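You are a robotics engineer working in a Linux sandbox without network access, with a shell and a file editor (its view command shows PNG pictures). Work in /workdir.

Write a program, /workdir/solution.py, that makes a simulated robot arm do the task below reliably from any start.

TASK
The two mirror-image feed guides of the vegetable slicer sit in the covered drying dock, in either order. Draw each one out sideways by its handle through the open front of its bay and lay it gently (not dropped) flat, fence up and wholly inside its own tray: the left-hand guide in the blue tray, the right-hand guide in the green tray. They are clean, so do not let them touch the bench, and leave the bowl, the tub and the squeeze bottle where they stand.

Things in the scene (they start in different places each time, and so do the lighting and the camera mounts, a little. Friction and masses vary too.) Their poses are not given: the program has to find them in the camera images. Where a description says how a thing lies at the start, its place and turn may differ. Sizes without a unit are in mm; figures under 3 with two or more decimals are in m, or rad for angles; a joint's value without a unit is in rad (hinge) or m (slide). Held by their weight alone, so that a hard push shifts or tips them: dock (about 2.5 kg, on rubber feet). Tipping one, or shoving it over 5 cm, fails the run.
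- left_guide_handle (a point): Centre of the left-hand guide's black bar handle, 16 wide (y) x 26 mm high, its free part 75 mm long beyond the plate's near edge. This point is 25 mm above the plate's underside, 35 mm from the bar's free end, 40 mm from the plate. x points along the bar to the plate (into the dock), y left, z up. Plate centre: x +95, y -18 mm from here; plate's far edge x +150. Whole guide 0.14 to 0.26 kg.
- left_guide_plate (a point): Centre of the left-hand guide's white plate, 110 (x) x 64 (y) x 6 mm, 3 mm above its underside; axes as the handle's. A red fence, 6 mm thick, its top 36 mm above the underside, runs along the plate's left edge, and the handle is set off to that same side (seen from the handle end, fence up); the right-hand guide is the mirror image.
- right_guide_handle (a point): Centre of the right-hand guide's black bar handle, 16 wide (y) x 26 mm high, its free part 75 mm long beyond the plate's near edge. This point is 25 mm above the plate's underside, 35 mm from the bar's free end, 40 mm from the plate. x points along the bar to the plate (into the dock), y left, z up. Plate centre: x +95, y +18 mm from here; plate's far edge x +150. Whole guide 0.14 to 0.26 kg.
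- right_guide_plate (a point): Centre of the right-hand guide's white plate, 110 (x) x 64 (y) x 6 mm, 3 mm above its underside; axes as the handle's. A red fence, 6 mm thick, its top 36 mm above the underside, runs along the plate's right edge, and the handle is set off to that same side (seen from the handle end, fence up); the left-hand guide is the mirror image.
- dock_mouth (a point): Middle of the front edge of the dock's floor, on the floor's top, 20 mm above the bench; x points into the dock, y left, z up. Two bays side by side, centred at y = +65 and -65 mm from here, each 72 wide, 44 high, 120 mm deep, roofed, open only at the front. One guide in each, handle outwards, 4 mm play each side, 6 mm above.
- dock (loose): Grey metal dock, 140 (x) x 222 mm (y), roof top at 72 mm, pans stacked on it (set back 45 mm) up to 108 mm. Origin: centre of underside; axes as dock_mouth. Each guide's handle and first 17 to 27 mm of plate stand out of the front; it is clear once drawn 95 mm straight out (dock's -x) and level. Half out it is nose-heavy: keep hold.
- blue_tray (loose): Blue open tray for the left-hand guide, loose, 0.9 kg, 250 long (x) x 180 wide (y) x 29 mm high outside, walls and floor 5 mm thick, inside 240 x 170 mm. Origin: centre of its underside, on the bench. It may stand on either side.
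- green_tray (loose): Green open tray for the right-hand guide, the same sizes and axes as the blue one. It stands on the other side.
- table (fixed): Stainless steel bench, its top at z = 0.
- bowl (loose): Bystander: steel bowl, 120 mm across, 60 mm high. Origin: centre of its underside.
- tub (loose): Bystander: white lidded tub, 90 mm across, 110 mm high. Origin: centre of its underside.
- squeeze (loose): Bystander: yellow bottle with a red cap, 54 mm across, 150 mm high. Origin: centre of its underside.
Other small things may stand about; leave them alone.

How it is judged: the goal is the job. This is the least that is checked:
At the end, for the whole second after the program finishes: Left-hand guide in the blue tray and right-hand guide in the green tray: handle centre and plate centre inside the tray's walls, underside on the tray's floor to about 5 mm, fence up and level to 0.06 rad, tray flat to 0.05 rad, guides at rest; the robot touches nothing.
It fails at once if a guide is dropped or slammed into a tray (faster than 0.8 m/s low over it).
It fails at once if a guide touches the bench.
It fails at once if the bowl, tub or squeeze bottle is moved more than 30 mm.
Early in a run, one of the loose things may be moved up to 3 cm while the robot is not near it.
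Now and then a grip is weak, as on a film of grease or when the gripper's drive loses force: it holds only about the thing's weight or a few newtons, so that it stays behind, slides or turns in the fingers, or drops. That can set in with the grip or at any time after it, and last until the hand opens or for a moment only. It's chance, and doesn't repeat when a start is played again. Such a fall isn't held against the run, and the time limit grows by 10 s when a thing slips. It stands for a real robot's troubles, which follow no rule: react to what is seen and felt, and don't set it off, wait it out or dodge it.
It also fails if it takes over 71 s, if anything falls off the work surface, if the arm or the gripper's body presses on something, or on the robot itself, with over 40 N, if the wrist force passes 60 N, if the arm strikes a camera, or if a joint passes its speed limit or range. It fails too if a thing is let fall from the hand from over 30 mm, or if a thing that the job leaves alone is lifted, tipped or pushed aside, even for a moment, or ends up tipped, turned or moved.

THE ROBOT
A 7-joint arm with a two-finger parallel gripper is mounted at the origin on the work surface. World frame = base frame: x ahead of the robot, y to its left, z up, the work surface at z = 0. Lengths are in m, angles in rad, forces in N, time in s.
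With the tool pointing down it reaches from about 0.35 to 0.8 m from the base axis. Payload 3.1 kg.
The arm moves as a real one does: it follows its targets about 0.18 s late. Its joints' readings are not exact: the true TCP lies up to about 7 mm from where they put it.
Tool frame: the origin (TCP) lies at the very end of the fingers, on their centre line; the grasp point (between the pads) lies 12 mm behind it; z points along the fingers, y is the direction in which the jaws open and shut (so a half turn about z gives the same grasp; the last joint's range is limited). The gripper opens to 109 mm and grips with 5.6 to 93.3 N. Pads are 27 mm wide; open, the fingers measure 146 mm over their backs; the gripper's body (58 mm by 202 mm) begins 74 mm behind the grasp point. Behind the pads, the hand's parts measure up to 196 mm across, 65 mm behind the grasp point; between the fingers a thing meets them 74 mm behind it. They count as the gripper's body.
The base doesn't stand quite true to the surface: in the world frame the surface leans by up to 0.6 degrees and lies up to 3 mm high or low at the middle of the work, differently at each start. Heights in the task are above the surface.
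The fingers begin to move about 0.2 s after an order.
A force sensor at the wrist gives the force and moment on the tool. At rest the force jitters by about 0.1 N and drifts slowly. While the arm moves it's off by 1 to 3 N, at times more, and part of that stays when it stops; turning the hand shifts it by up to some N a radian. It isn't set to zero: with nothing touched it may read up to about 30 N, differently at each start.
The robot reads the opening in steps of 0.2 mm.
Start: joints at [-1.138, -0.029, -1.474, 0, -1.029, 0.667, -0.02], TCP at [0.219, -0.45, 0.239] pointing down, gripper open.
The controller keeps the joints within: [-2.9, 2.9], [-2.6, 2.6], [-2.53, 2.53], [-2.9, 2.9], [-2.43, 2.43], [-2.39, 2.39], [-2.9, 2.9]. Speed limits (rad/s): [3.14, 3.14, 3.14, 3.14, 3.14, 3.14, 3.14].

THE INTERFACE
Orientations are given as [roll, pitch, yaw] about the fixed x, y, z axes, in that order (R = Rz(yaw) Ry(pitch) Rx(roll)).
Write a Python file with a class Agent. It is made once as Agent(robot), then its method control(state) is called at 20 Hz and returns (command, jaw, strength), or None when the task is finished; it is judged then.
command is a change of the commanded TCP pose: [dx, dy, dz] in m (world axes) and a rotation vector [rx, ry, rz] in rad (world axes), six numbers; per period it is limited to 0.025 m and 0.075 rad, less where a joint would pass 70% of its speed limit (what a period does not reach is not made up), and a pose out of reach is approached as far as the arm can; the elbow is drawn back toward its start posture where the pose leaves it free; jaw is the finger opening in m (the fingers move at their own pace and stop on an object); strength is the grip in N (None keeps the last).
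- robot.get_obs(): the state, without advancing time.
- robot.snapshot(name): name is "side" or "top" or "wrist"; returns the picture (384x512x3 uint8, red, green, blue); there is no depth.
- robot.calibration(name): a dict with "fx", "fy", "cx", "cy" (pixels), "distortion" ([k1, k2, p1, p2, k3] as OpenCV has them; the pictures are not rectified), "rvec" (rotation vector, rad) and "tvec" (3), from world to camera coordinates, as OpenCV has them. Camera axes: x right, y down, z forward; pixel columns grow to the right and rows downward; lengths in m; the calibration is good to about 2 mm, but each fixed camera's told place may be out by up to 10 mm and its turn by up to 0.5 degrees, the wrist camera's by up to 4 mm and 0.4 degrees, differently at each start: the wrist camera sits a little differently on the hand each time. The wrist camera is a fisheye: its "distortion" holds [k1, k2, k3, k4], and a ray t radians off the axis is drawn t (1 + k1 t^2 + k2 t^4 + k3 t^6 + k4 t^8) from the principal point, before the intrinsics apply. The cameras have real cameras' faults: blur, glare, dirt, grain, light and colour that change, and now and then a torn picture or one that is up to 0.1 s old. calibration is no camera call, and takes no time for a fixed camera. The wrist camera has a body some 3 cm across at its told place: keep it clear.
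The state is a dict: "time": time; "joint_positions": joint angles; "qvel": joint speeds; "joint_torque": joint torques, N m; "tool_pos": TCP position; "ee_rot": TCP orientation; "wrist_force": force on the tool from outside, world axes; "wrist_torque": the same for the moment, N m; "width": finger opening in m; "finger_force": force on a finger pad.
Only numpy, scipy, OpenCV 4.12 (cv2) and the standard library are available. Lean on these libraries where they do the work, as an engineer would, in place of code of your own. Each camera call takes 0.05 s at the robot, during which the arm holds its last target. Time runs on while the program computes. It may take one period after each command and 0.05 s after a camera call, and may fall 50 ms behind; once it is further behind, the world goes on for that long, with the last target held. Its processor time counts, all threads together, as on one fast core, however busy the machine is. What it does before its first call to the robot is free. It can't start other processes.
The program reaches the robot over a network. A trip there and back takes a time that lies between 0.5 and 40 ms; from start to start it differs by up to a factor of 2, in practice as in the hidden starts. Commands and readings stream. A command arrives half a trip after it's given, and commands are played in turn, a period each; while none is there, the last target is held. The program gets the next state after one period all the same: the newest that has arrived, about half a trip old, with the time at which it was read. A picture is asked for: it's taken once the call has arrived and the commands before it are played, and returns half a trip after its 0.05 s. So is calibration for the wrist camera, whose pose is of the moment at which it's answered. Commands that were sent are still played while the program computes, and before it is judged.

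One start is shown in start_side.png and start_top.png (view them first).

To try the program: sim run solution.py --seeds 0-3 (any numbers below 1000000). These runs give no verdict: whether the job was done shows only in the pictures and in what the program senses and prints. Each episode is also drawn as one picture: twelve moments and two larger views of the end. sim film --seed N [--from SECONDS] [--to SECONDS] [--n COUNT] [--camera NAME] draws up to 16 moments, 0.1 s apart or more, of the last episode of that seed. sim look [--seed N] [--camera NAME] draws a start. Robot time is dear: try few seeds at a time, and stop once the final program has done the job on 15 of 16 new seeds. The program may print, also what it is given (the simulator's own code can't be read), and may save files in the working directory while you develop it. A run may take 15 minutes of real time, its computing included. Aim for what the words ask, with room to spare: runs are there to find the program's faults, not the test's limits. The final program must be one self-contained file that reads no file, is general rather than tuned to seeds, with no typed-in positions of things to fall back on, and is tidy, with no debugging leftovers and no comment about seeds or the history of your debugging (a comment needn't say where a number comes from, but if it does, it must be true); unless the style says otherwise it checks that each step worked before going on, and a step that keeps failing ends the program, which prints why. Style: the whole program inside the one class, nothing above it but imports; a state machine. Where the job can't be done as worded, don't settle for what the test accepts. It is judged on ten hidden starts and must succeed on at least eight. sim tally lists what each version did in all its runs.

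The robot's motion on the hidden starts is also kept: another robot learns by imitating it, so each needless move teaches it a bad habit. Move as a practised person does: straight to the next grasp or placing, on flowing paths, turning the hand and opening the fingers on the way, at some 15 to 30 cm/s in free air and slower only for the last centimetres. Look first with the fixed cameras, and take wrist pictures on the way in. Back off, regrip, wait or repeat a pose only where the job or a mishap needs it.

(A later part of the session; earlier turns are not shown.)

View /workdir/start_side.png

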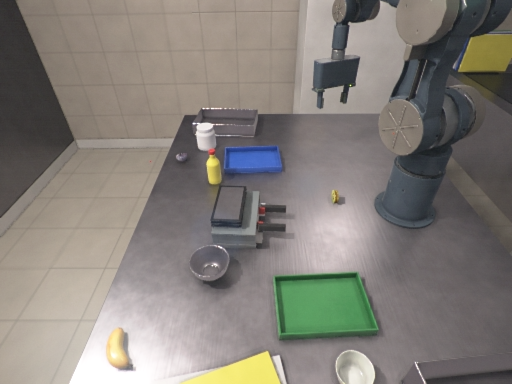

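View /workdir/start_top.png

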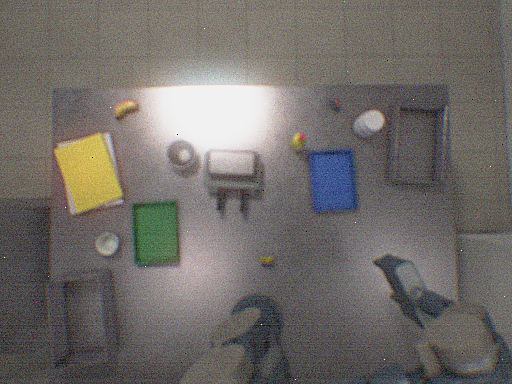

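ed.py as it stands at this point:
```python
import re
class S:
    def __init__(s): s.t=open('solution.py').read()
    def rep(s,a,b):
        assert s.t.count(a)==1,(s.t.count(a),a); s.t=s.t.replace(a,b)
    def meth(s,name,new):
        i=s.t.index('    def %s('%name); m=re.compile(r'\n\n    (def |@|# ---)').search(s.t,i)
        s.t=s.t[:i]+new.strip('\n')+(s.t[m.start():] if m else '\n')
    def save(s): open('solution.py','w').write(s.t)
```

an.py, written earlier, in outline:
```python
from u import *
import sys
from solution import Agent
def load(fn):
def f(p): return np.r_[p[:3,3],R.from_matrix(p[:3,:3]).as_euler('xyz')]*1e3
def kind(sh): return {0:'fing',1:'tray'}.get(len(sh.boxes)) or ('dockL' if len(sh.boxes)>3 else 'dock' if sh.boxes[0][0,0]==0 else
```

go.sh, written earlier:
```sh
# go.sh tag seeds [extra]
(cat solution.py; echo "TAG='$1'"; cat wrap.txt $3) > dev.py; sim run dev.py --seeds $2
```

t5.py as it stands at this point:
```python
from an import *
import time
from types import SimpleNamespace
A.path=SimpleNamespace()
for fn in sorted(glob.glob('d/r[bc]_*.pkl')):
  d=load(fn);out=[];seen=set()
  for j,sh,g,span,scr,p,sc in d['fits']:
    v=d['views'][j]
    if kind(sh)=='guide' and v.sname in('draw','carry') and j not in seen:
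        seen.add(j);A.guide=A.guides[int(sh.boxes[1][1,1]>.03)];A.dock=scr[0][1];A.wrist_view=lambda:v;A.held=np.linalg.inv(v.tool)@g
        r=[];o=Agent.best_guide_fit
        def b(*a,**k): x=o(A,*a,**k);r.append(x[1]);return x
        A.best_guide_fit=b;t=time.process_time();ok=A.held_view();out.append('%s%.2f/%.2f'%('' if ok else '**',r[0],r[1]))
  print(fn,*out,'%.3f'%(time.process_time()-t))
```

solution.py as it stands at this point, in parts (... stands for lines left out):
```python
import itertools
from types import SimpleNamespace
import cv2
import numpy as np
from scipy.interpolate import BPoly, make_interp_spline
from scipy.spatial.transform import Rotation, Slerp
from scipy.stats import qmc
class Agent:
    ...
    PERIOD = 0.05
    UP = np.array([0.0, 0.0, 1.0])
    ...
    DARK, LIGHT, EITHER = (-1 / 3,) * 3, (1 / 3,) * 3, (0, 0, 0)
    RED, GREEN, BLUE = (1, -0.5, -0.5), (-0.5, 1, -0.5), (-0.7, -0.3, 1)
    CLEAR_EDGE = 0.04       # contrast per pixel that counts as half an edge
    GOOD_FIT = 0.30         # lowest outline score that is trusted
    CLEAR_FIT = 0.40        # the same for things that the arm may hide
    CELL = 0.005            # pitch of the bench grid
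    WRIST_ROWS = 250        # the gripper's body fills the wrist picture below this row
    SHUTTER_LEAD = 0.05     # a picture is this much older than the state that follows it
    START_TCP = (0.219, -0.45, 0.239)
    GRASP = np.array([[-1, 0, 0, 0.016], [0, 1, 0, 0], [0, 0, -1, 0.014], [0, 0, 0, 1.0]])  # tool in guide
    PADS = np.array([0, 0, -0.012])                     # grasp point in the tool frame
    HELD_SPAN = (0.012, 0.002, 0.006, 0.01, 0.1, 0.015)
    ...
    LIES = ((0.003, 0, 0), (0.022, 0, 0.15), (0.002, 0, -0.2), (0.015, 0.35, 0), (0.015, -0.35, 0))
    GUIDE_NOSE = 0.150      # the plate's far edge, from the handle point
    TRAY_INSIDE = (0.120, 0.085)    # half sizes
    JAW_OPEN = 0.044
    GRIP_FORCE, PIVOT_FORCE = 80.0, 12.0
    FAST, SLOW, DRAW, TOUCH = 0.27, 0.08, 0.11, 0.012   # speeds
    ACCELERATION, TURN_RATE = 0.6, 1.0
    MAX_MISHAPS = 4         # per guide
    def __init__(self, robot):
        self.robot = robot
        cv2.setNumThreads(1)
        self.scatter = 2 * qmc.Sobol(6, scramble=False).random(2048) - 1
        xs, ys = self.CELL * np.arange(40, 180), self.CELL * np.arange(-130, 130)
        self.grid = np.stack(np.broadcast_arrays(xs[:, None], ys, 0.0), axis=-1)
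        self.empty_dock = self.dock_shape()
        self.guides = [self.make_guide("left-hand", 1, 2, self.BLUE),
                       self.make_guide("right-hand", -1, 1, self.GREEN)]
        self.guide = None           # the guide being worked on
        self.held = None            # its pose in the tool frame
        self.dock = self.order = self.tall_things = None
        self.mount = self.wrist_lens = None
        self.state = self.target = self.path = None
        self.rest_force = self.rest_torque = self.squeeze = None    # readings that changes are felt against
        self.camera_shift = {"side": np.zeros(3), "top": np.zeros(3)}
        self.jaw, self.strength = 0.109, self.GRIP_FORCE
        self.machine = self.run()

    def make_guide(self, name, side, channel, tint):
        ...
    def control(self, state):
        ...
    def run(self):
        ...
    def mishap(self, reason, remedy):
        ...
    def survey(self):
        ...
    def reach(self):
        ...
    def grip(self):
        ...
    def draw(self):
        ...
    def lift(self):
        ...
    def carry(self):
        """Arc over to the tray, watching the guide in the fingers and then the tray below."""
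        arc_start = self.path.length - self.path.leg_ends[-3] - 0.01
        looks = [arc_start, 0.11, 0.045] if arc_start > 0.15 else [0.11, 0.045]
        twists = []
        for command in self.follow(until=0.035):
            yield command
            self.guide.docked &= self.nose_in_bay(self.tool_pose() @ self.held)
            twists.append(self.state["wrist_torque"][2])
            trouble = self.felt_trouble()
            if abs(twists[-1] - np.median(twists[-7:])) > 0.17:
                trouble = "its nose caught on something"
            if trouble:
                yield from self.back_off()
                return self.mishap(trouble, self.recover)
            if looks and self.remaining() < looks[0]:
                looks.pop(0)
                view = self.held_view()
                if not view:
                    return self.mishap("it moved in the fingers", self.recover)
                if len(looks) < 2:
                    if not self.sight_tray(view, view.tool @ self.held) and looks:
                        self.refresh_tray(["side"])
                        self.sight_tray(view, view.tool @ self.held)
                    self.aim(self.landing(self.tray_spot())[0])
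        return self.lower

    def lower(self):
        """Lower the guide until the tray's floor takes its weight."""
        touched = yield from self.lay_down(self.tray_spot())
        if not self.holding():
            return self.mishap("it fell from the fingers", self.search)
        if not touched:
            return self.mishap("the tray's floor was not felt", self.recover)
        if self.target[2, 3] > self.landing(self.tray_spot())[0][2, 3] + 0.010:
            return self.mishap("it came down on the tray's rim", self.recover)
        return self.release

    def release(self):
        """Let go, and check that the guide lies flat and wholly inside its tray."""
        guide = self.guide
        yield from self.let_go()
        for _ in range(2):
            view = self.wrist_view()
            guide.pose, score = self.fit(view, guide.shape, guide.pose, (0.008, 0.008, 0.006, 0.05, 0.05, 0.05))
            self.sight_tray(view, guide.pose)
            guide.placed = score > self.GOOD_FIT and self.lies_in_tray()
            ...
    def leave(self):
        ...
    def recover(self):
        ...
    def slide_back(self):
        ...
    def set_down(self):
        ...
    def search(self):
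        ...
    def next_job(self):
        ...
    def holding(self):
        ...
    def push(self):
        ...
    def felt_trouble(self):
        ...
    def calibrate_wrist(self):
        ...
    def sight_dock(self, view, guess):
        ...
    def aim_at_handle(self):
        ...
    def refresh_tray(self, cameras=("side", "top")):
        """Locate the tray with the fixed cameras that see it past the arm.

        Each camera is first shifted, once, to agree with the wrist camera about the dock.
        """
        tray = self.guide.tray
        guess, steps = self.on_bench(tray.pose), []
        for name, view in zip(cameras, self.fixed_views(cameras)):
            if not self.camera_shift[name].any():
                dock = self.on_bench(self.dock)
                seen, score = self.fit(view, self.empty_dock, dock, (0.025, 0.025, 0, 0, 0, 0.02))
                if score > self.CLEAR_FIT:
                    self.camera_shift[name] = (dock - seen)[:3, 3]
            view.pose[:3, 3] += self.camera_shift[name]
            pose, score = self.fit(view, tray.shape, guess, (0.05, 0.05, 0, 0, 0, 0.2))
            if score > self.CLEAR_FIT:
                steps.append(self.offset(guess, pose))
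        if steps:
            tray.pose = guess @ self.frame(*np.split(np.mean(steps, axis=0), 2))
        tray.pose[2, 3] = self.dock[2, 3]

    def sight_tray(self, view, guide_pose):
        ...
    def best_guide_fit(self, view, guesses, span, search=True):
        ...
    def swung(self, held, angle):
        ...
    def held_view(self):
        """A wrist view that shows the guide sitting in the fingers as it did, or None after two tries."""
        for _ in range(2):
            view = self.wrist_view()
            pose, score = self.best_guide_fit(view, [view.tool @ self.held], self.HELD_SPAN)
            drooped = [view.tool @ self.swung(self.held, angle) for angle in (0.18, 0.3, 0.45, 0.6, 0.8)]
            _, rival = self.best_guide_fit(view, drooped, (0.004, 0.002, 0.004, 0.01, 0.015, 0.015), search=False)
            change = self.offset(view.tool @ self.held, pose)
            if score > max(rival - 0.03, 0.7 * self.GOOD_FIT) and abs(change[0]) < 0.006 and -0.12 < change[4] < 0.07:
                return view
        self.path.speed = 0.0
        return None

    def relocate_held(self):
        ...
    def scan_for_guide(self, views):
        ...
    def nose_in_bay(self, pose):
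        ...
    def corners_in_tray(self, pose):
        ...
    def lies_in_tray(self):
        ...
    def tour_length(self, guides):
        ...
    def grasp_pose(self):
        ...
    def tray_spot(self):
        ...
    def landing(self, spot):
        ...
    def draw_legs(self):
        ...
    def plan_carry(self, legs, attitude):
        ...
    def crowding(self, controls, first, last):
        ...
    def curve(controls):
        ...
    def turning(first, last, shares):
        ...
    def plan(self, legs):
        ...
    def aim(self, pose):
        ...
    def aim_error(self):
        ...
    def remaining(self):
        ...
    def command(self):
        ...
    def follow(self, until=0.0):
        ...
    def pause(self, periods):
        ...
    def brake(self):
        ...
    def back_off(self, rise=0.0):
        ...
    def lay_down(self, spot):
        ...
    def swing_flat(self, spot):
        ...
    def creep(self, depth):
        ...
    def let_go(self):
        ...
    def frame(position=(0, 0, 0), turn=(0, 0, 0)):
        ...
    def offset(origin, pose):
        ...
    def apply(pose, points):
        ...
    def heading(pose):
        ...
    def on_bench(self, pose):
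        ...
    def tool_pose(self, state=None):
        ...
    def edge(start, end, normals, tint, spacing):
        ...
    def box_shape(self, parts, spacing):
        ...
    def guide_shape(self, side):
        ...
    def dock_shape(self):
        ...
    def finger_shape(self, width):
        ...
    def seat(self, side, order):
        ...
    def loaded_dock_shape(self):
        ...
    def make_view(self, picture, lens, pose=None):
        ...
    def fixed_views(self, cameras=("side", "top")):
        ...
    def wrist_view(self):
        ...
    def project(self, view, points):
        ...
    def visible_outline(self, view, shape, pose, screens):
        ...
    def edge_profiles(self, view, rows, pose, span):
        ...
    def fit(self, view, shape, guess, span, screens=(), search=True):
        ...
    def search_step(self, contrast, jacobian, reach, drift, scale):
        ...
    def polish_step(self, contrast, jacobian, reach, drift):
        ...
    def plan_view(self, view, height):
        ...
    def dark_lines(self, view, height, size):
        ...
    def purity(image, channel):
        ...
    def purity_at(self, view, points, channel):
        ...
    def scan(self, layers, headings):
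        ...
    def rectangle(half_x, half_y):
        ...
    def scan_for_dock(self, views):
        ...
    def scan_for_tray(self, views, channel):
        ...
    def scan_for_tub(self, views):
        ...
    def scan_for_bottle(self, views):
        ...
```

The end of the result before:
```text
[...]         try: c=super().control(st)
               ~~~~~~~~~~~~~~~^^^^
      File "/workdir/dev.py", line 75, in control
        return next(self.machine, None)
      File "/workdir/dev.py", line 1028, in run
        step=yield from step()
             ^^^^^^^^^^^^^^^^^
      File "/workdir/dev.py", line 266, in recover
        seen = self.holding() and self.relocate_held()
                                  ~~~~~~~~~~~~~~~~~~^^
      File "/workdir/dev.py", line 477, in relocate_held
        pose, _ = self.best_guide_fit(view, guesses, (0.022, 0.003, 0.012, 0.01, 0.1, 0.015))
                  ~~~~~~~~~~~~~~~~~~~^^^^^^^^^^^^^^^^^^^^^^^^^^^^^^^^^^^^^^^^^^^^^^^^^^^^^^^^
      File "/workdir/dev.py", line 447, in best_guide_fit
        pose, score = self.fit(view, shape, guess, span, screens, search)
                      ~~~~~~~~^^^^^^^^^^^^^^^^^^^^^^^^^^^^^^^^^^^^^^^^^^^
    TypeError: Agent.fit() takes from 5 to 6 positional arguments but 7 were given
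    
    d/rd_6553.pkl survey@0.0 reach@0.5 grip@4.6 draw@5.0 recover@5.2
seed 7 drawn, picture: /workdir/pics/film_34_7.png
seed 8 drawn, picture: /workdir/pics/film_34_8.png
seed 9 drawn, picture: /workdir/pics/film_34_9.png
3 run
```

```bash
cd /workdir; sed -i 's/screens=(),\*\*k):/screens=(),*a):/; s/screens,\*\*k); s.fits/screens,*a)\n        if not a or a[0]: s.fits/; s/,p,sc)); return p,sc/,p,sc))\n        return p,sc/' wrap.txt; grep -A4 "def fit" wrap.txt; python3 - <<'E'
from ed import S
s=S()
s.rep("""            drooped = [view.tool @ self.swung(self.held, angle) for angle in (0.18, 0.3, 0.45, 0.6, 0.8)]
            _, rival = self.best_guide_fit(view, drooped, (0.004, 0.002, 0.004, 0.01, 0.015, 0.015), search=False)
""","""            rival = 0
            if not self.guide.docked:
                drooped = [view.tool @ self.swung(self.held, angle) for angle in (0.18, 0.3, 0.43, 0.57, 0.75)]
                _, rival = self.best_guide_fit(view, drooped, (0.004, 0.002, 0.004, 0.01, 0.02, 0.015), search=False)
""")
s.rep("        twists = []\n","        twists, view = [], None\n")
s.rep("""            if looks and self.remaining() < looks[0]:""","""            if view and len(looks) < 2:
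                if not self.sight_tray(view, view.tool @ self.held) and looks:
                    self.refresh_tray(["side"])
                    self.sight_tray(view, view.tool @ self.held)
                self.aim(self.landing(self.tray_spot())[0])
                view = None
            elif looks and self.remaining() < looks[0]:""")
s.rep("""                if len(looks) < 2:
                    if not self.sight_tray(view, view.tool @ self.held) and looks:
                        self.refresh_tray(["side"])
                        self.sight_tray(view, view.tool @ self.held)
                    self.aim(self.landing(self.tray_spot())[0])
""","")
s.rep("self.follow(until=0.035)","self.follow(until=0.033)")
s.save()
E
wc solution.py; grep -o "def [a-z_]*" solution.py | sort | uniq -d; bash go.sh d 2 i1.txt
```

```text
    def fit(s,v,sh,g,span,screens=(),*a):
        p,sc=super().fit(v,sh,g,span,screens,*a)
        if not a or a[0]: s.fits.append((v.i,sh,g,span,screens,p,sc))
        return p,sc
    def inject(s,c): return c
 1015  5827 53021 solution.py
seed 2: ran (23.93 s, 0.81 s of it while the program computed)
  peaks (forces smoothed over 0.04 s; joint_speed as a share of its limit): {'wrist_N': 11.97, 'joint_speed': 0.28}
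  printed:
    Recovering, left-hand guide: it moved in the fingers
    Recovering, left-hand guide: it does not lie flat inside its tray
    Both guides lie in their trays
    d/rd_477.pkl survey@0.0 reach@0.5 grip@4.1 draw@4.6 [grease@4.6] carry@5.6 recover@6.2 lift@7.4 carry@7.8 lower@9.8 release@11.9 search@12.4 reach@13.8 grip@16.7 draw@17.1 carry@18.2 lower@20.0 release@21.2 leave@21.7
seed 2 drawn, picture: /workdir/pics/film_35_2.png
1 run
```

```bash
cd /workdir; python3 an.py d/rd_477.pkl fl 10.4 12.5 | cut -c1-150 | awk '!/recover guide/ || ++n>=18'
```

View /workdir/a.png

```text
2 0.49 survey fing [ 214.6 -441.3  228.7 3139.8  -21.8 2023.8] d [ 2.  -0.9 -0.   0.  -0.   0. ] 0.71
3 2.76 reach dockL [611.3   2.    0.4  -0.    0.   26.6] d [ -9.2  -7.4   0.4  -0.    0.  -43.4] 0.43
3 2.76 reach dock [611.5   2.8   0.3  -0.    0.   24.3] d [ 0.2  0.8 -0.1 -0.   0.  -2.3] 0.51
3 2.76 reach guide [546.  -46.9  20.3  -0.    0.   32.8] d [-4.6 -1.1  0.  -0.   0.   8.6] 0.57
4 3.42 reach dockL [611.2   1.6   1.8   0.    0.   25.6] d [-0.3 -1.1  1.8  0.   0.   1.4] 0.48
4 3.42 reach dock [611.2   1.5   1.7  -0.    0.   26.9] d [-0.  -0.2 -0.2 -0.   0.   1.3] 0.54
4 3.42 reach guide [546.5 -47.5  21.7  -0.    0.   32.3] d [ 0.7  1.   0.  -0.  -0.  -3.2] 0.67
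5 4.17 grip dock [620.2  10.7  -0.    0.    0.   28.7] d [ 9.3  9.  -0.   0.   0.   1.8] 0.62
5 4.17 grip tray [532.8 316.6  -0.   -0.   -0.  184.5] d [-8.4 -7.2 -0.  -0.  -0.  34.5] 0.64
6 4.17 grip dock [617.8   7.7   0.    0.   -0.   24.4] d [ 6.8  6.1  0.   0.  -0.  -2.5] 0.49
6 4.17 grip tray [531.  314.7  -0.    0.   -0.  181.4] d [-10.4  -8.9  -0.    0.    0.   31.4] 0.66
7 5.32 draw guide [502.9 -48.6  25.2   0.2  14.4  27.9] d [-0.1 -0.1 -0.1  0.5 14.9  1.4] 0.62
8 6.08 carry guide [430.5 -50.9  41.2  -2.1 198.1  28. ] d [ -6.2  -0.6  -0.3  -1.6 200.    2.4] 0.56
9 6.15 carry guide [430.3 -48.6  50.   -3.2 -31.   25.3] d [ -5.2   0.5   1.4  -2.2 -28.3   0. ] 0.34
10 6.37 recover guide [ 436.9  -44.1   63.5   -6.9 1079.3   18.6] d [  0.1  -1.4   4.6   2.1 -37.6  -4. ] 0.30
10 6.37 recover guide [427.6 -42.6  71.2  -4.6 474.   22.5] d [ 0.   0.1  0.2 -0.4  1.1 -0.9] 0.59
11 7.36 recover guide [426.  -41.8  88.9  -4.6 477.   21.9] d [ 0.2  0.  -0.2 -0.4 -0.6 -0.5] 0.58
12 7.36 recover tray [532.9 316.6  -0.    0.   -0.  185.4] d [ 1.1  0.8 -0.   0.  -0.   2.5] 0.65
13 7.36 recover tray [530.5 314.5  -0.   -0.    0.  178.7] d [-1.6 -0.9 -0.  -0.   0.  -4.3] 0.67
14 7.96 carry guide [426.6 -41.5 108.7  -4.9 474.6  21.2] d [ 0.3  0.  -0.  -0.7 -2.2 -0.5] 0.56
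15 9.22 carry guide [462.8 225.9 157.8   1.6 473.4 176.3] d [-0.4  0.3  1.2  4.8 -6.   1.9] 0.57
15 9.22 carry tray [534.3 311.9  -0.2   0.    0.  194.2] d [ 1.9 -4.1 -1.8  0.   0.  12.2] 0.73
16 9.27 carry tray [533.  316.6  -0.    0.   -0.  185. ] d [ 1.5  4.9 -0.   0.  -0.  -9.2] 0.66
15 9.22 carry tray [534.3 311.9  -0.1  -0.   -0.  194.4] d [ 0.5 -4.9 -1.8 -0.   0.   9.4] 0.72
17 9.65 carry guide [483.2 299.9 139.8   2.8 457.8 185.2] d [ -1.3   0.4   0.6   4.5 -18.6   1.3] 0.64
17 9.65 carry tray [534.9 312.9   1.7   0.   -0.  189.8] d [ 1.2  0.9  1.3  0.   0.  -4.6] 0.75
18 12.32 release guide [476.1 310.4  20.   24.5 462.4 186.9] d [  8.5  -0.6   3.3  27.6 -16.3   3.1] 0.38
18 12.32 release tray [534.6 314.6   3.4  -0.   -0.  185.8] d [ 0.   1.7  2.1 -0.  -0.  -4.1] 0.78
19 12.38 release guide [476.6 311.1  21.7  34.5 447.4 182.3] d [ -0.3   0.6   1.8  12.  -15.2  -3.7] 0.40
19 12.38 release tray [534.6 314.6   3.4  -0.   -0.  185.8] d [ 0.   0.   0.6 -0.  -0.   0.1] 0.78
20 13.84 search guide [475.  309.1  11.1  11.2  -4.2 189. ] d [-5.1  0.   6.5 11.3 -4.1  6.7] 0.73
20 13.84 search guide [475.4 309.6  20.7  11.7  78.3 185.6] d [ -4.1   0.5  -3.6  11.3 -71.7   3.7] 0.73
20 13.84 search guide [475.  308.6   4.8  -5.4 -64.7 192.7] d [ -4.9  -0.5   2.2  -4.  135.2  10.7] 0.67
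20 13.84 search guide [474.9 309.3  13.6  23.8  10.9 189.3] d [  -5.2   -0.8   -2.9 -326.2   12.1    4.8] 0.71
20 13.84 search guide [ 475.5  309.7   10.3 -254.1   52.4  163.4] d [-4.5  2.7 -5.8 96.4 55.7 -2.4] 0.41
20 13.84 search guide [475.  309.2  12.8  12.   11.1 188.5] d [ 0.1  0.1  1.7  0.8 15.3 -0.7] 0.74
20 13.84 search tray [534.7 312.8   3.6  -0.   -0.  185.4] d [-0.3 -1.8  0.3 -0.   0.  -0.4] 0.76
21 15.29 reach dockL [612.4   0.1   4.9   0.   -0.   17.6] d [ 1.1 -1.4  4.9  0.  -0.  -9.3] 0.58
21 15.29 reach dock [612.4  -0.8   4.9   0.   -0.   20.9] d [ 0.  -0.9 -0.   0.  -0.   3.3] 0.59
21 15.29 reach guide [549.3  46.4  24.9   0.    0.   13.4] d [-0.1  1.5 -0.   0.   0.  -7.5] 0.62
22 15.96 reach dockL [612.2   1.1   2.6   0.    0.   24.8] d [-0.1  1.9  2.6  0.   0.   3.9] 0.64
22 15.96 reach dock [612.3   1.3   2.5   0.    0.   22.5] d [ 0.1  0.2 -0.2  0.  -0.  -2.4] 0.60
22 15.96 reach guide [548.7  46.7  22.5   0.    0.   20.6] d [-0.5 -1.7  0.  -0.  -0.   5.6] 0.74
23 16.71 grip tray [ 410.4 -197.2   -0.     0.    -0.    11. ] d [-39.6  37.8  -0.    0.   -0.   11. ] 0.45
24 16.71 grip tray [ 449.9 -216.    -0.    -0.     0.   -59.2] d [ -0.1  19.   -0.   -0.    0.  -59.2] 0.56
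25 17.91 draw guide [499.7  44.8  26.3  -0.6 -12.8  21.1] d [  0.6  -0.5   0.6  -0.7 -13.9  -0.1] 0.65
26 18.62 carry guide [436.1  44.   38.7  -1.2 -12.3  23.3] d [  0.7  -0.6   0.6  -1.3 -12.9   1. ] 0.67
27 19.53 carry guide [ 396.1 -122.3   91.8   -0.5  -25.8  -22.3] d [  0.8  -0.4   0.5   0.3 -23.   -2.1] 0.65
27 19.53 carry tray [ 445.4 -215.2    3.     0.     0.   -73.4] d [ 15.4  -8.2   0.5   0.    0.  -49.3] 0.62
28 19.90 carry guide [ 384.6 -198.3   77.9   -2.1  -19.6  -49.6] d [  0.8  -0.3   1.6   0.6 -17.1  -1.2] 0.71
28 19.90 carry tray [ 440.  -215.9   -1.9    0.     0.   -76. ] d [-5.3 -1.2 -4.7  0.   0.  -2.6] 0.62
29 21.67 release guide [ 388.  -221.6    6.2   -1.1   -8.1  -71.5] d [ 0.9 -0.8  1.7 -1.  -8.2  4.3] 0.69
29 21.67 release tray [ 445.3 -215.6   -1.2    0.     0.   -61.8] d [-0.   0.7 -0.8 -0.   0.  14.2] 0.64
10.40 lower [514.4 318.6  83.7] [3.5 0.9 6.1] F [0. 0. 0.] T [0. 0. 0.] 16.1 5.6
10.45 lower [514.8 318.9  83. ] [5.3 1.6 7.4] F [0.5 0.1 0.3] T [-1.  -3.1  0.3] 16.1 5.6
10.50 lower [514.7 319.   82. ] [6.6 2.  8.4] F [0.6 0.1 1.2] T [ 0.1 -5.4  0.7] 16.1 5.6
10.55 lower [513.7 318.9  80.1] [7.1 2.2 8.6] F [1.3 0.6 0.5] T [ -3.2 -10.8   0.3] 16.1 5.6
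10.60 lower [511.9 318.4  77.7] [6.7 2.  8.2] F [0.3 0.3 1.2] T [ -4.8 -22.4  -3.5] 16.1 5.6
10.65 lower [510.5 318.1  75.7] [6.6 2.  8.4] F [1.  0.4 1. ] T [ -2.2 -25.8  -2.3] 16.1 5.6
10.70 lower [509.2 317.9  74.1] [6.6 2.1 8.8] F [1.  0.7 1.7] T [  0.5 -27.3  -0.5] 16.1 5.6
10.75 lower [508.  317.7  72.4] [6.6 2.1 9.3] F [1.  0.3 1.6] T [  0.4 -27.8  -0.2] 16.1 5.6
10.80 lower [506.6 317.4  70.5] [6.4 2.1 9.6] F [0.5 0.  1.9] T [ -0.2 -27.2  -1.1] 16.1 5.6
10.85 lower [505.2 317.   68.5] [6.1 2.  9.7] F [ 0.5 -0.1  1.8] T [ -1.5 -26.9  -1.6] 16.1 5.6
10.90 lower [503.7 316.7  66.4] [5.8 1.9 9.9] F [0.6 0.2 2.2] T [ -3.1 -27.1  -2.1] 16.1 5.6
10.95 lower [502.3 316.3  64.2] [5.4 1.8 9.9] F [0.7 0.1 1.8] T [ -3.9 -26.   -2.5] 16.1 5.6
11.00 lower [500.9 315.9  62. ] [ 5.   1.6 10. ] F [0.6 0.2 1.6] T [ -4.2 -26.   -2.4] 16.1 5.6
11.05 lower [499.5 315.5  59.7] [ 4.5  1.4 10.1] F [0.5 0.5 2.1] T [ -4.3 -25.4  -3. ] 16.1 5.6
11.10 lower [498.2 315.2  57.5] [ 4.1  1.3 10.2] F [-0.1  0.3  1.7] T [ -5.3 -23.8  -3.1] 16.1 5.6
11.15 lower [497.3 315.   55.2] [ 3.9  1.2 10.3] F [0.2 0.6 1.6] T [ -7.7 -22.   -3.7] 16.1 5.6
11.20 lower [496.3 314.8  53. ] [ 3.6  1.2 10.4] F [0.4 0.6 2.1] T [ -9.7 -20.6  -5. ] 16.1 5.6
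11.25 lower [495.4 314.7  50.7] [ 3.4  1.2 10.6] F [-0.1  0.4  1.5] T [-10.7 -20.7  -4.9] 16.1 5.6
11.30 lower [494.5 314.5  48.6] [ 3.1  1.1 10.9] F [-0.   0.5  1.8] T [-10.3 -18.3  -5.7] 16.1 5.6
11.35 lower [493.8 314.4  46.7] [ 2.9  1.1 11.4] F [-0.4  0.2  1.5] T [-10.6 -12.6  -4.8] 16.1 5.6
11.40 lower [493.2 314.3  44.7] [ 2.7  1.2 11.9] F [-0.3 -0.1  2.4] T [-6.1 -7.2 -1.9] 16.1 5.6
11.45 lower [492.7 314.2  42.4] [ 2.5  1.1 12.2] F [-0.1  0.1  2.4] T [-2.7 -7.1 -1.3] 16.1 5.6
11.50 lower [492.1 314.   39.8] [ 2.1  1.  12. ] F [-0.4  0.1  1.8] T [-4.6 -7.9 -1.6] 16.1 5.6
11.55 lower [491.4 313.9  37.1] [ 1.5  0.8 11.5] F [-0.2  0.2  2.1] T [-6.1 -7.8 -2.7] 16.1 5.6
11.60 lower [490.8 313.7  34.3] [ 0.9  0.7 10.2] F [-0.4  0.1  1.8] T [-5.6 -7.  -3.1] 16.1 5.6
11.65 lower [490.3 313.5  31.6] [0.5 0.5 8.6] F [-0.3 -0.1  1.7] T [-4.6 -6.7 -2.1] 16.1 5.6
11.70 lower [490.  313.4  29.1] [0.2 0.4 6.7] F [-0.2  0.3  1.8] T [-4.1 -8.4 -1.6] 16.1 5.6
11.75 lower [489.7 313.2  26.8] [-0.2  0.3  4.4] F [0.1 0.3 1.7] T [-5.3 -8.6 -1.9] 16.1 5.6
11.80 lower [489.4 313.2  24.8] [-0.4  0.2  3.1] F [-0.5  0.2  1.7] T [-7.2 -7.8 -2.8] 16.1 5.6
11.85 lower [489.2 313.1  23.5] [ 0.   0.  -0.7] F [-0.8 -0.3  6.6] T [-8.9  7.5 -2.2] 16.1 5.6
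11.90 release [489.1 313.1  23.3] [-0.1 -0.  -0.9] F [-2.1 -0.5  7.4] T [-1.6 42.3 -1.1] 16.1 5.6
11.95 release [489.4 313.2  23.2] [ 0.2  0.1 -1. ] F [-2.1 -0.8 11. ] T [12.7 41.3  3.7] 15.9 12.0
12.00 release [489.5 313.3  23.2] [ 0.3  0.2 -1. ] F [-1.4 -1.1  8.9] T [18.5 32.2  2.9] 15.9 12.0
12.05 release [489.4 313.3  23.2] [ 0.2  0.2 -1. ] F [-1.1 -1.7  8.1] T [30.7 23.6  3.8] 15.9 12.0
12.10 release [489.5 313.3  23.2] [ 0.3  0.2 -1. ] F [-0.6 -1.6  7.1] T [32.6 14.9  3.4] 15.9 12.0
12.15 release [489.8 313.7  23.1] [ 0.6  0.6 -1.1] F [0.8 0.8 1.9] T [ -5.8 -13.4   1.2] 18.3 0.0
12.20 release [489.6 313.7  22.8] [ 0.4  0.6 -1.4] F [0.5 0.1 1.7] T [ -3.7 -10.1   0.5] 25.5 0.0
12.25 search [489.3 313.5  22.7] [ 0.1  0.4 -1.5] F [ 0.1 -0.3  1.6] T [ 2.5 -4.5  0.3] 34.6 0.0
12.43 search [489.3 313.6  23.3] [ 0.1  0.5 -0.9] F [0.3 0.1 1.8] T [-0.2 -8.4  0.9] 43.7 0.0
12.47 search [489.3 313.6  23.4] [ 0.1  0.5 -2.3] F [ 0.2 -0.1  1.8] T [-0.6 -7.5 -0. ] 43.9 0.0
```

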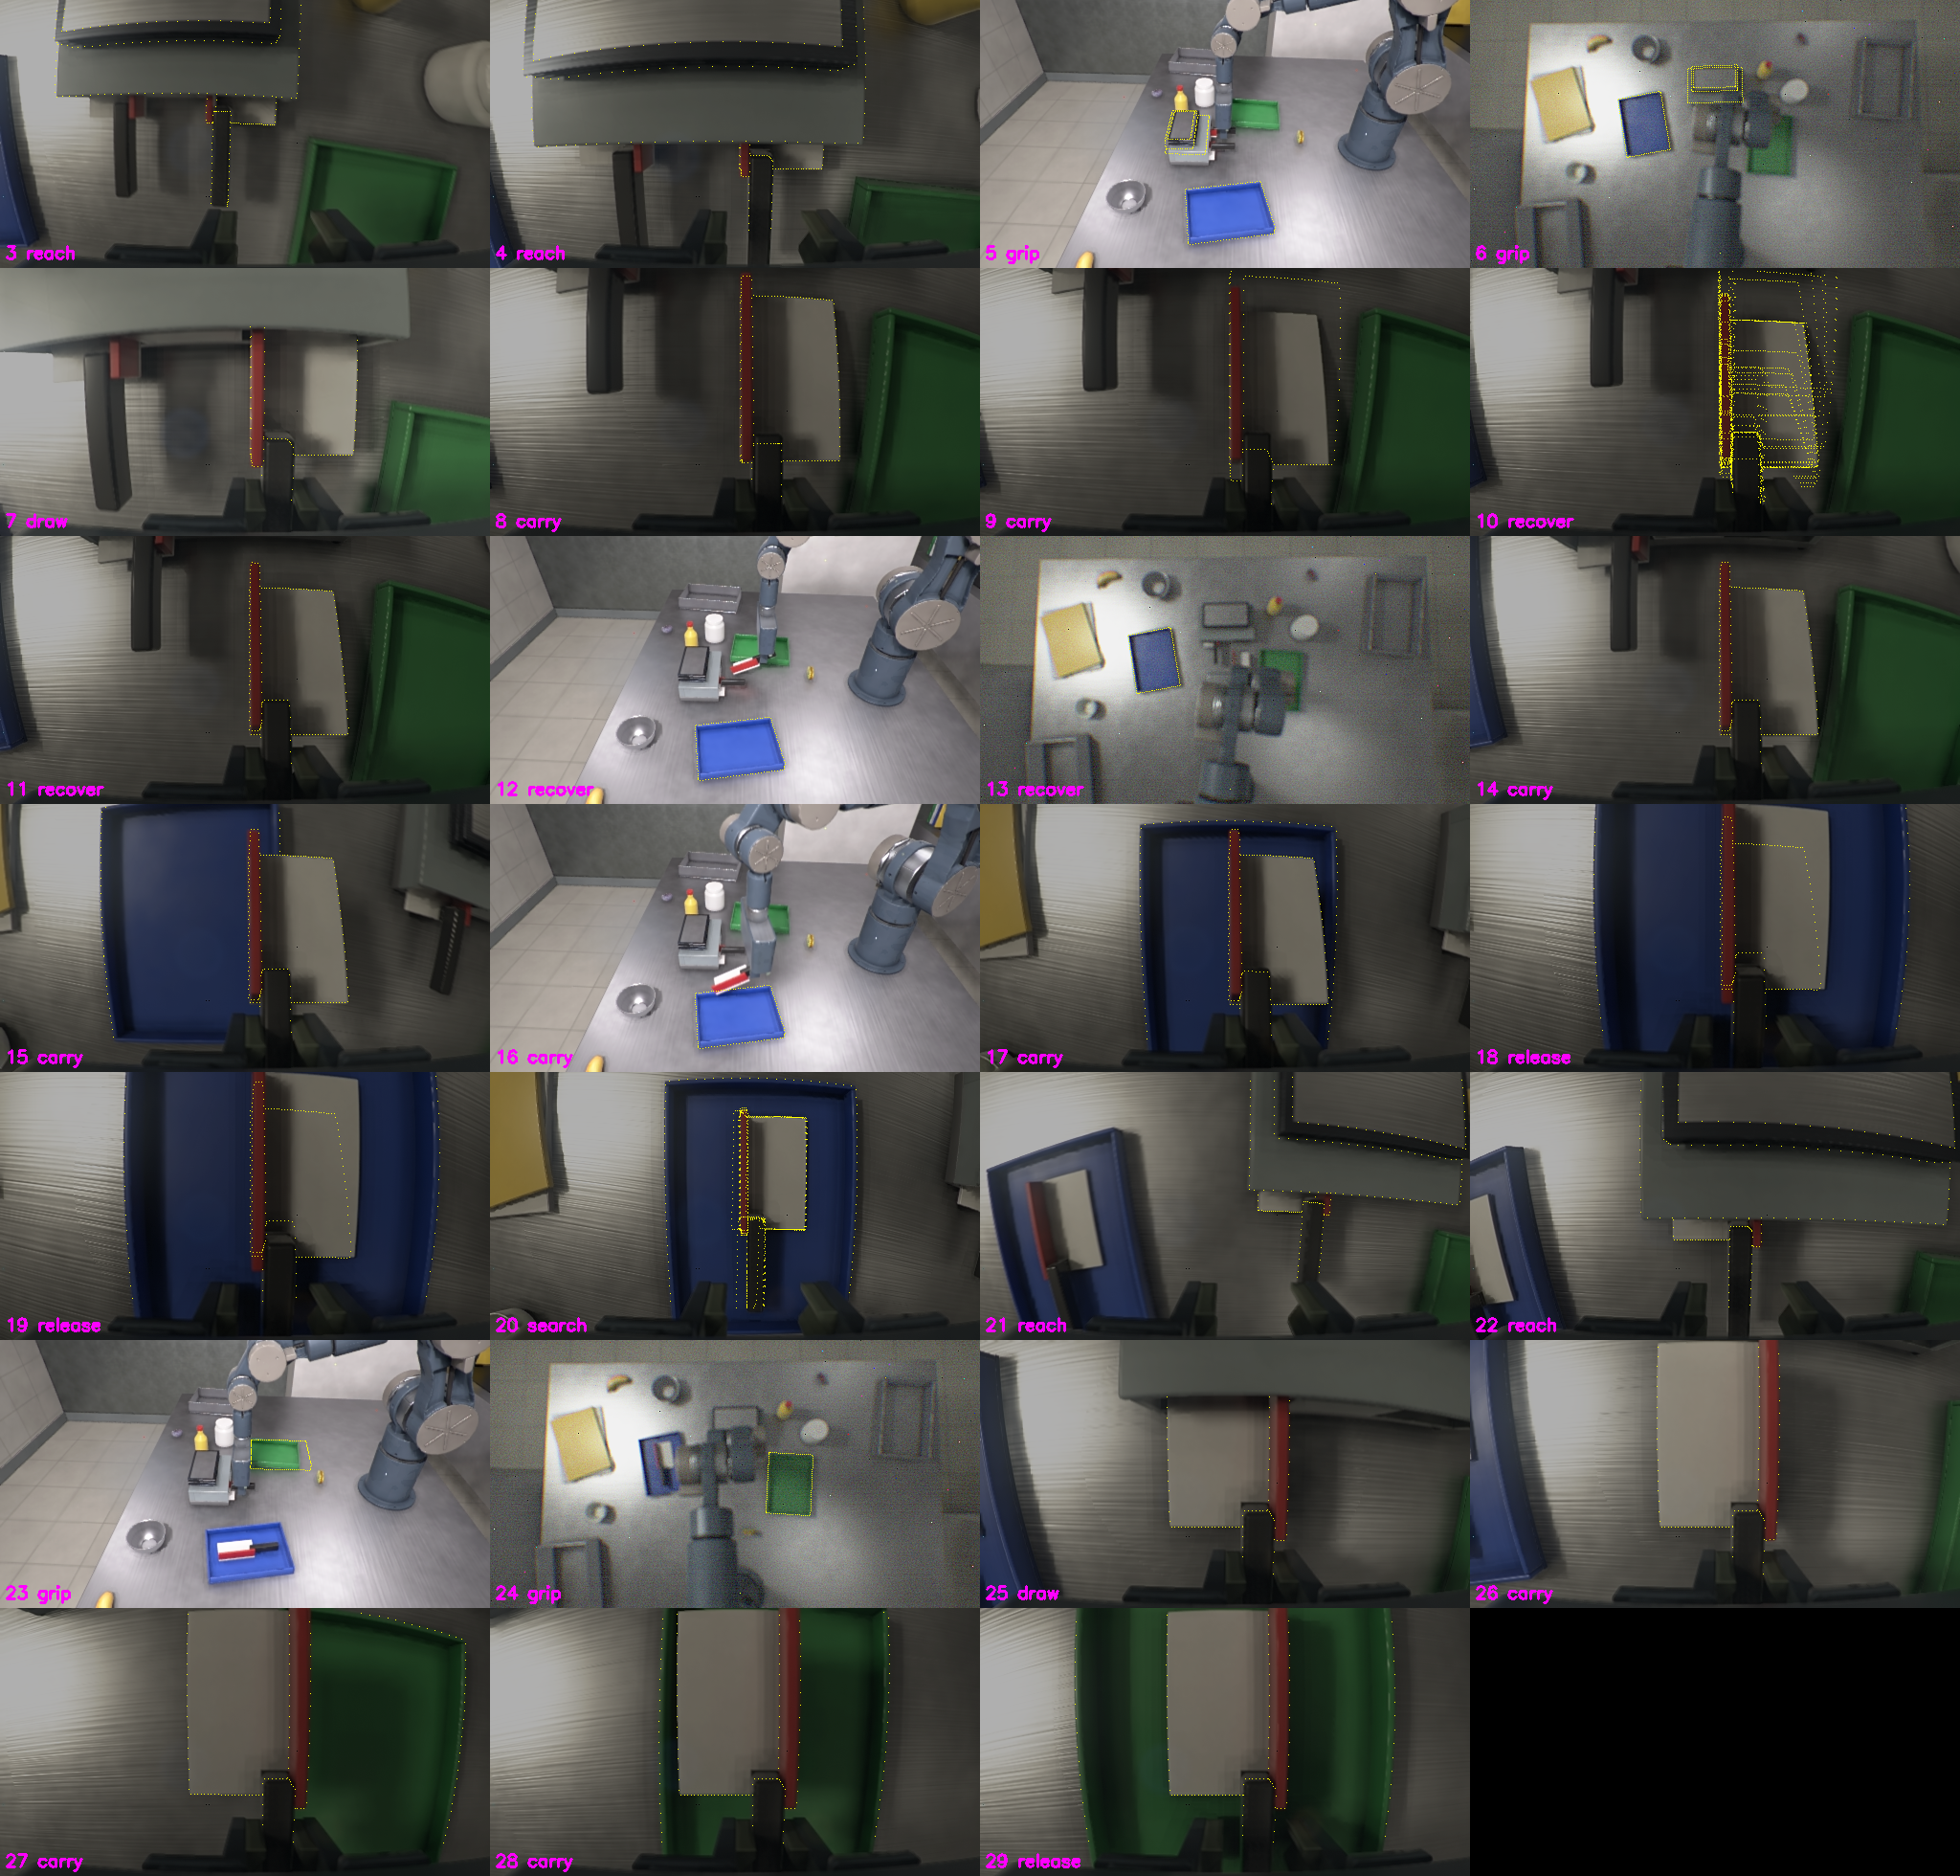

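```bash
cd /workdir; python3 - <<'E'
from ed import S
s=S()
s.meth('lower','''
    def lower(self):
        """Lower the guide until the tray's floor takes its weight."""
        spot = self.tray_spot()
        _, flat = self.landing(spot)
        touched = yield from self.lay_down(spot)
        if not self.holding():
            return self.mishap("it left the fingers", self.search)
        if not touched:
            return self.mishap("the tray's floor was not felt", self.search)
        if self.target[2, 3] > flat[2, 3] + 0.015:
            return self.mishap("it came down on the tray's rim", self.recover)
        self.held = np.linalg.inv(flat) @ spot
        return self.release
''')
s.rep("""        guess, steps = self.on_bench(tray.pose), []
""","""        fits, screens = [], [(self.hand_shape, self.tool_pose())]
""")
s.rep("""            pose, score = self.fit(view, tray.shape, guess, (0.05, 0.05, 0, 0, 0, 0.2))
            if score > self.CLEAR_FIT:
                steps.append(self.offset(guess, pose))
        if steps:
            tray.pose = guess @ self.frame(*np.split(np.mean(steps, axis=0), 2))
""","""            fits.append(self.fit(view, tray.shape, self.on_bench(tray.pose), (0.05, 0.05, 0, 0, 0, 0.2), screens))
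        pose, score = max(fits, key=lambda result: result[1])
        if score > self.CLEAR_FIT:
            tray.pose = pose
""")
s.rep("""        self.guides = [self.make""","""        self.hand_shape = self.box_shape([((-0.035, 0.035), (-0.105, 0.105), (-0.21, -0.07), self.EITHER),
                                          ((-0.045, 0.045), (-0.045, 0.045), (-0.55, -0.21), self.EITHER)], 1)
        self.guides = [self.make""")
s.save()
E
cat > t6.py <<'E'
from an import *
for fn in sorted(glob.glob('d/r[bc]_*.pkl'))+['d/rd_477.pkl']:
  d=load(fn);out=[]
  for j,sh,g,span,scr,p,sc in d['fits']:
    v=d['views'][j]
    if kind(sh)=='tray' and not hasattr(v,'tool'):
        r=[A.fit(v,sh,g@A.frame((dx,dy,0)),(.05,.05,0,0,0,.2),[(A.hand_shape,A.tool_pose(v.st))]) for dx,dy in((0,0),(.02,.01),(-.02,-.01),(.01,-.02),(-.01,.02))]
        b=max(r,key=lambda x:x[1]);e=[(np.abs(A.offset(b[0],q)[0])*1e3,s) for q,s in r]
        out.append('%.2f[%.0f %.2f]'%(b[1],*max(e)))
  print(fn,*out)
E
OMP_NUM_THREADS=1 python3 t6.py; bash go.sh e 3-4 i1.txt;bash go.sh e 7-9 i1.txt
```

```text
d/rb_14508.pkl 0.53[4 0.52] 0.61[0 0.61] 0.61[0 0.60] 0.49[0 0.48]
d/rb_200.pkl 0.59[0 0.59] 0.57[0 0.57] 0.65[0 0.65] 0.53[0 0.53]
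d/rb_2976.pkl 0.61[0 0.61] 0.50[1 0.50] 0.69[1 0.68] 0.64[1 0.63]
d/rb_3482.pkl 0.64[0 0.63] 0.68[0 0.68] 0.67[0 0.67] 0.65[0 0.65]
d/rb_477.pkl 0.64[0 0.64] 0.68[0 0.68] 0.66[0 0.66] 0.56[0 0.56]
d/rb_5876.pkl 0.64[0 0.64] 0.55[0 0.54] 0.69[0 0.69] 0.64[0 0.64]
d/rb_6553.pkl 0.51[2 0.51] 0.46[2 0.46] 0.57[1 0.57] 0.61[0 0.61]
d/rb_6659.pkl 0.65[0 0.65] 0.34[18 0.31] 0.74[0 0.74] 0.55[0 0.55]
d/rc_14508.pkl 0.54[5 0.53] 0.62[0 0.62] 0.54[4 0.54] 0.60[0 0.60] 0.55[6 0.54] 0.59[0 0.58] 0.49[0 0.48]
d/rc_2976.pkl 0.61[0 0.61] 0.50[0 0.50] 0.67[0 0.67] 0.65[1 0.64] 0.72[0 0.72]
d/rc_477.pkl 0.64[0 0.64] 0.67[0 0.67] 0.66[0 0.65] 0.72[0 0.72] 0.67[0 0.66]
d/rc_5876.pkl 0.64[0 0.64] 0.55[0 0.55] 0.69[0 0.69] 0.64[0 0.64]
d/rc_6659.pkl 0.65[0 0.65] 0.36[1 0.36] 0.74[0 0.74] 0.59[0 0.59]
d/rd_477.pkl 0.64[0 0.64] 0.66[0 0.66] 0.65[0 0.64] 0.67[0 0.67] 0.66[0 0.66] 0.65[0 0.65] 0.56[0 0.56]
seed 3: ran (23.18 s, 0.93 s of it while the program computed)
  peaks (forces smoothed over 0.04 s; joint_speed as a share of its limit): {'wrist_N': 10.16, 'joint_speed': 0.36}
  printed:
    Recovering, left-hand guide: it moved in the fingers
    Both guides lie in their trays
    d/re_5876.pkl survey@0.0 reach@0.7 grip@4.3 draw@4.8 carry@5.8 [grease@6.5] recover@6.9 lift@8.3 carry@8.7 lower@9.7 release@12.3 reach@12.7 grip@15.6 draw@16.1 carry@17.1 lower@19.4 release@20.6 leave@20.9
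seed 4: ran (25.39 s, 0.83 s of it while the program computed)
  peaks (forces smoothed over 0.04 s; joint_speed as a share of its limit): {'wrist_N': 13.18, 'joint_speed': 0.35}
  printed:
    Recovering, left-hand guide: the grip lost its force
    Both guides lie in their trays
    d/re_14508.pkl survey@0.0 reach@0.5 grip@4.1 draw@4.6 [weak@4.9] recover@5.0 slide_back@5.5 search@5.8 reach@7.5 grip@9.2 draw@9.7 carry@10.8 lower@13.2 release@14.6 reach@14.9 grip@18.1 draw@18.6 carry@19.7 lower@21.7 release@22.8 leave@23.1
seed 3 drawn, picture: /workdir/pics/film_37_3.png
seed 4 drawn, picture: /workdir/pics/film_37_4.png
2 run
seed 7: ran (29.38 s, 1.23 s of it while the program computed)
  peaks (forces smoothed over 0.04 s; joint_speed as a share of its limit): {'wrist_N': 12.29, 'joint_speed': 0.26}
  printed:
    Recovering, left-hand guide: it moved in the fingers
    Both guides lie in their trays
    d/re_3482.pkl survey@0.0 reach@0.5 grip@4.3 draw@4.7 [loose@4.7] carry@5.8 recover@6.3 set_down@7.8 search@10.7 reach@12.4 grip@14.3 lift@14.8 carry@15.3 lower@17.2 release@18.3 reach@18.7 grip@21.4 draw@21.8 carry@22.9 lower@25.5 release@26.8 leave@27.1
seed 8: ran (30.43 s, 0.88 s of it while the program computed)
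  peaks (forces smoothed over 0.04 s; joint_speed as a share of its limit): {'wrist_N': 8.44, 'joint_speed': 0.44}
  printed:
    Recovering, left-hand guide: the grip lost its force
    Recovering, left-hand guide: its handle is not where expected
    Both guides lie in their trays
    d/re_200.pkl survey@0.0 reach@0.4 grip@4.5 draw@4.9 carry@6.0 [drop@7.0] recover@7.4 search@8.0 reach@9.4 search@12.5 reach@13.7 grip@15.6 lift@16.0 carry@16.6 lower@18.1 release@19.2 reach@19.6 grip@23.2 draw@23.6 carry@24.6 lower@27.0 release@27.8 leave@28.2
seed 9: ran (25.59 s, 1.82 s of it while the program computed)
  peaks (forces smoothed over 0.04 s; joint_speed as a share of its limit): {'wrist_N': 13.98, 'joint_speed': 0.22}
  printed:
    Recovering, left-hand guide: the grip lost its force
    Recovering, left-hand guide: the grip lost its force
    Recovering, left-hand guide: it left the fingers
    Recovering, left-hand guide: its nose caught on something
    Stopping, left-hand guide: it moved in the fingers
    d/re_6553.pkl survey@0.0 reach@0.6 grip@4.7 draw@5.2 recover@5.4 slide_back@5.8 search@6.0 reach@7.6 grip@9.4 draw@9.8 [drop@10.3] recover@10.6 lift@11.8 carry@12.8 recover@12.9 search@13.3 reach@14.6 grip@16.5 lift@16.9 carry@17.4 recover@17.8 slide_back@18.5 search@19.1 reach@20.8 grip@23.1 lift@23.6 carry@24.0
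seed 7 drawn, picture: /workdir/pics/film_40_7.png
seed 8 drawn, picture: /workdir/pics/film_40_8.png
seed 9 drawn, picture: /workdir/pics/film_40_9.png
3 run
```

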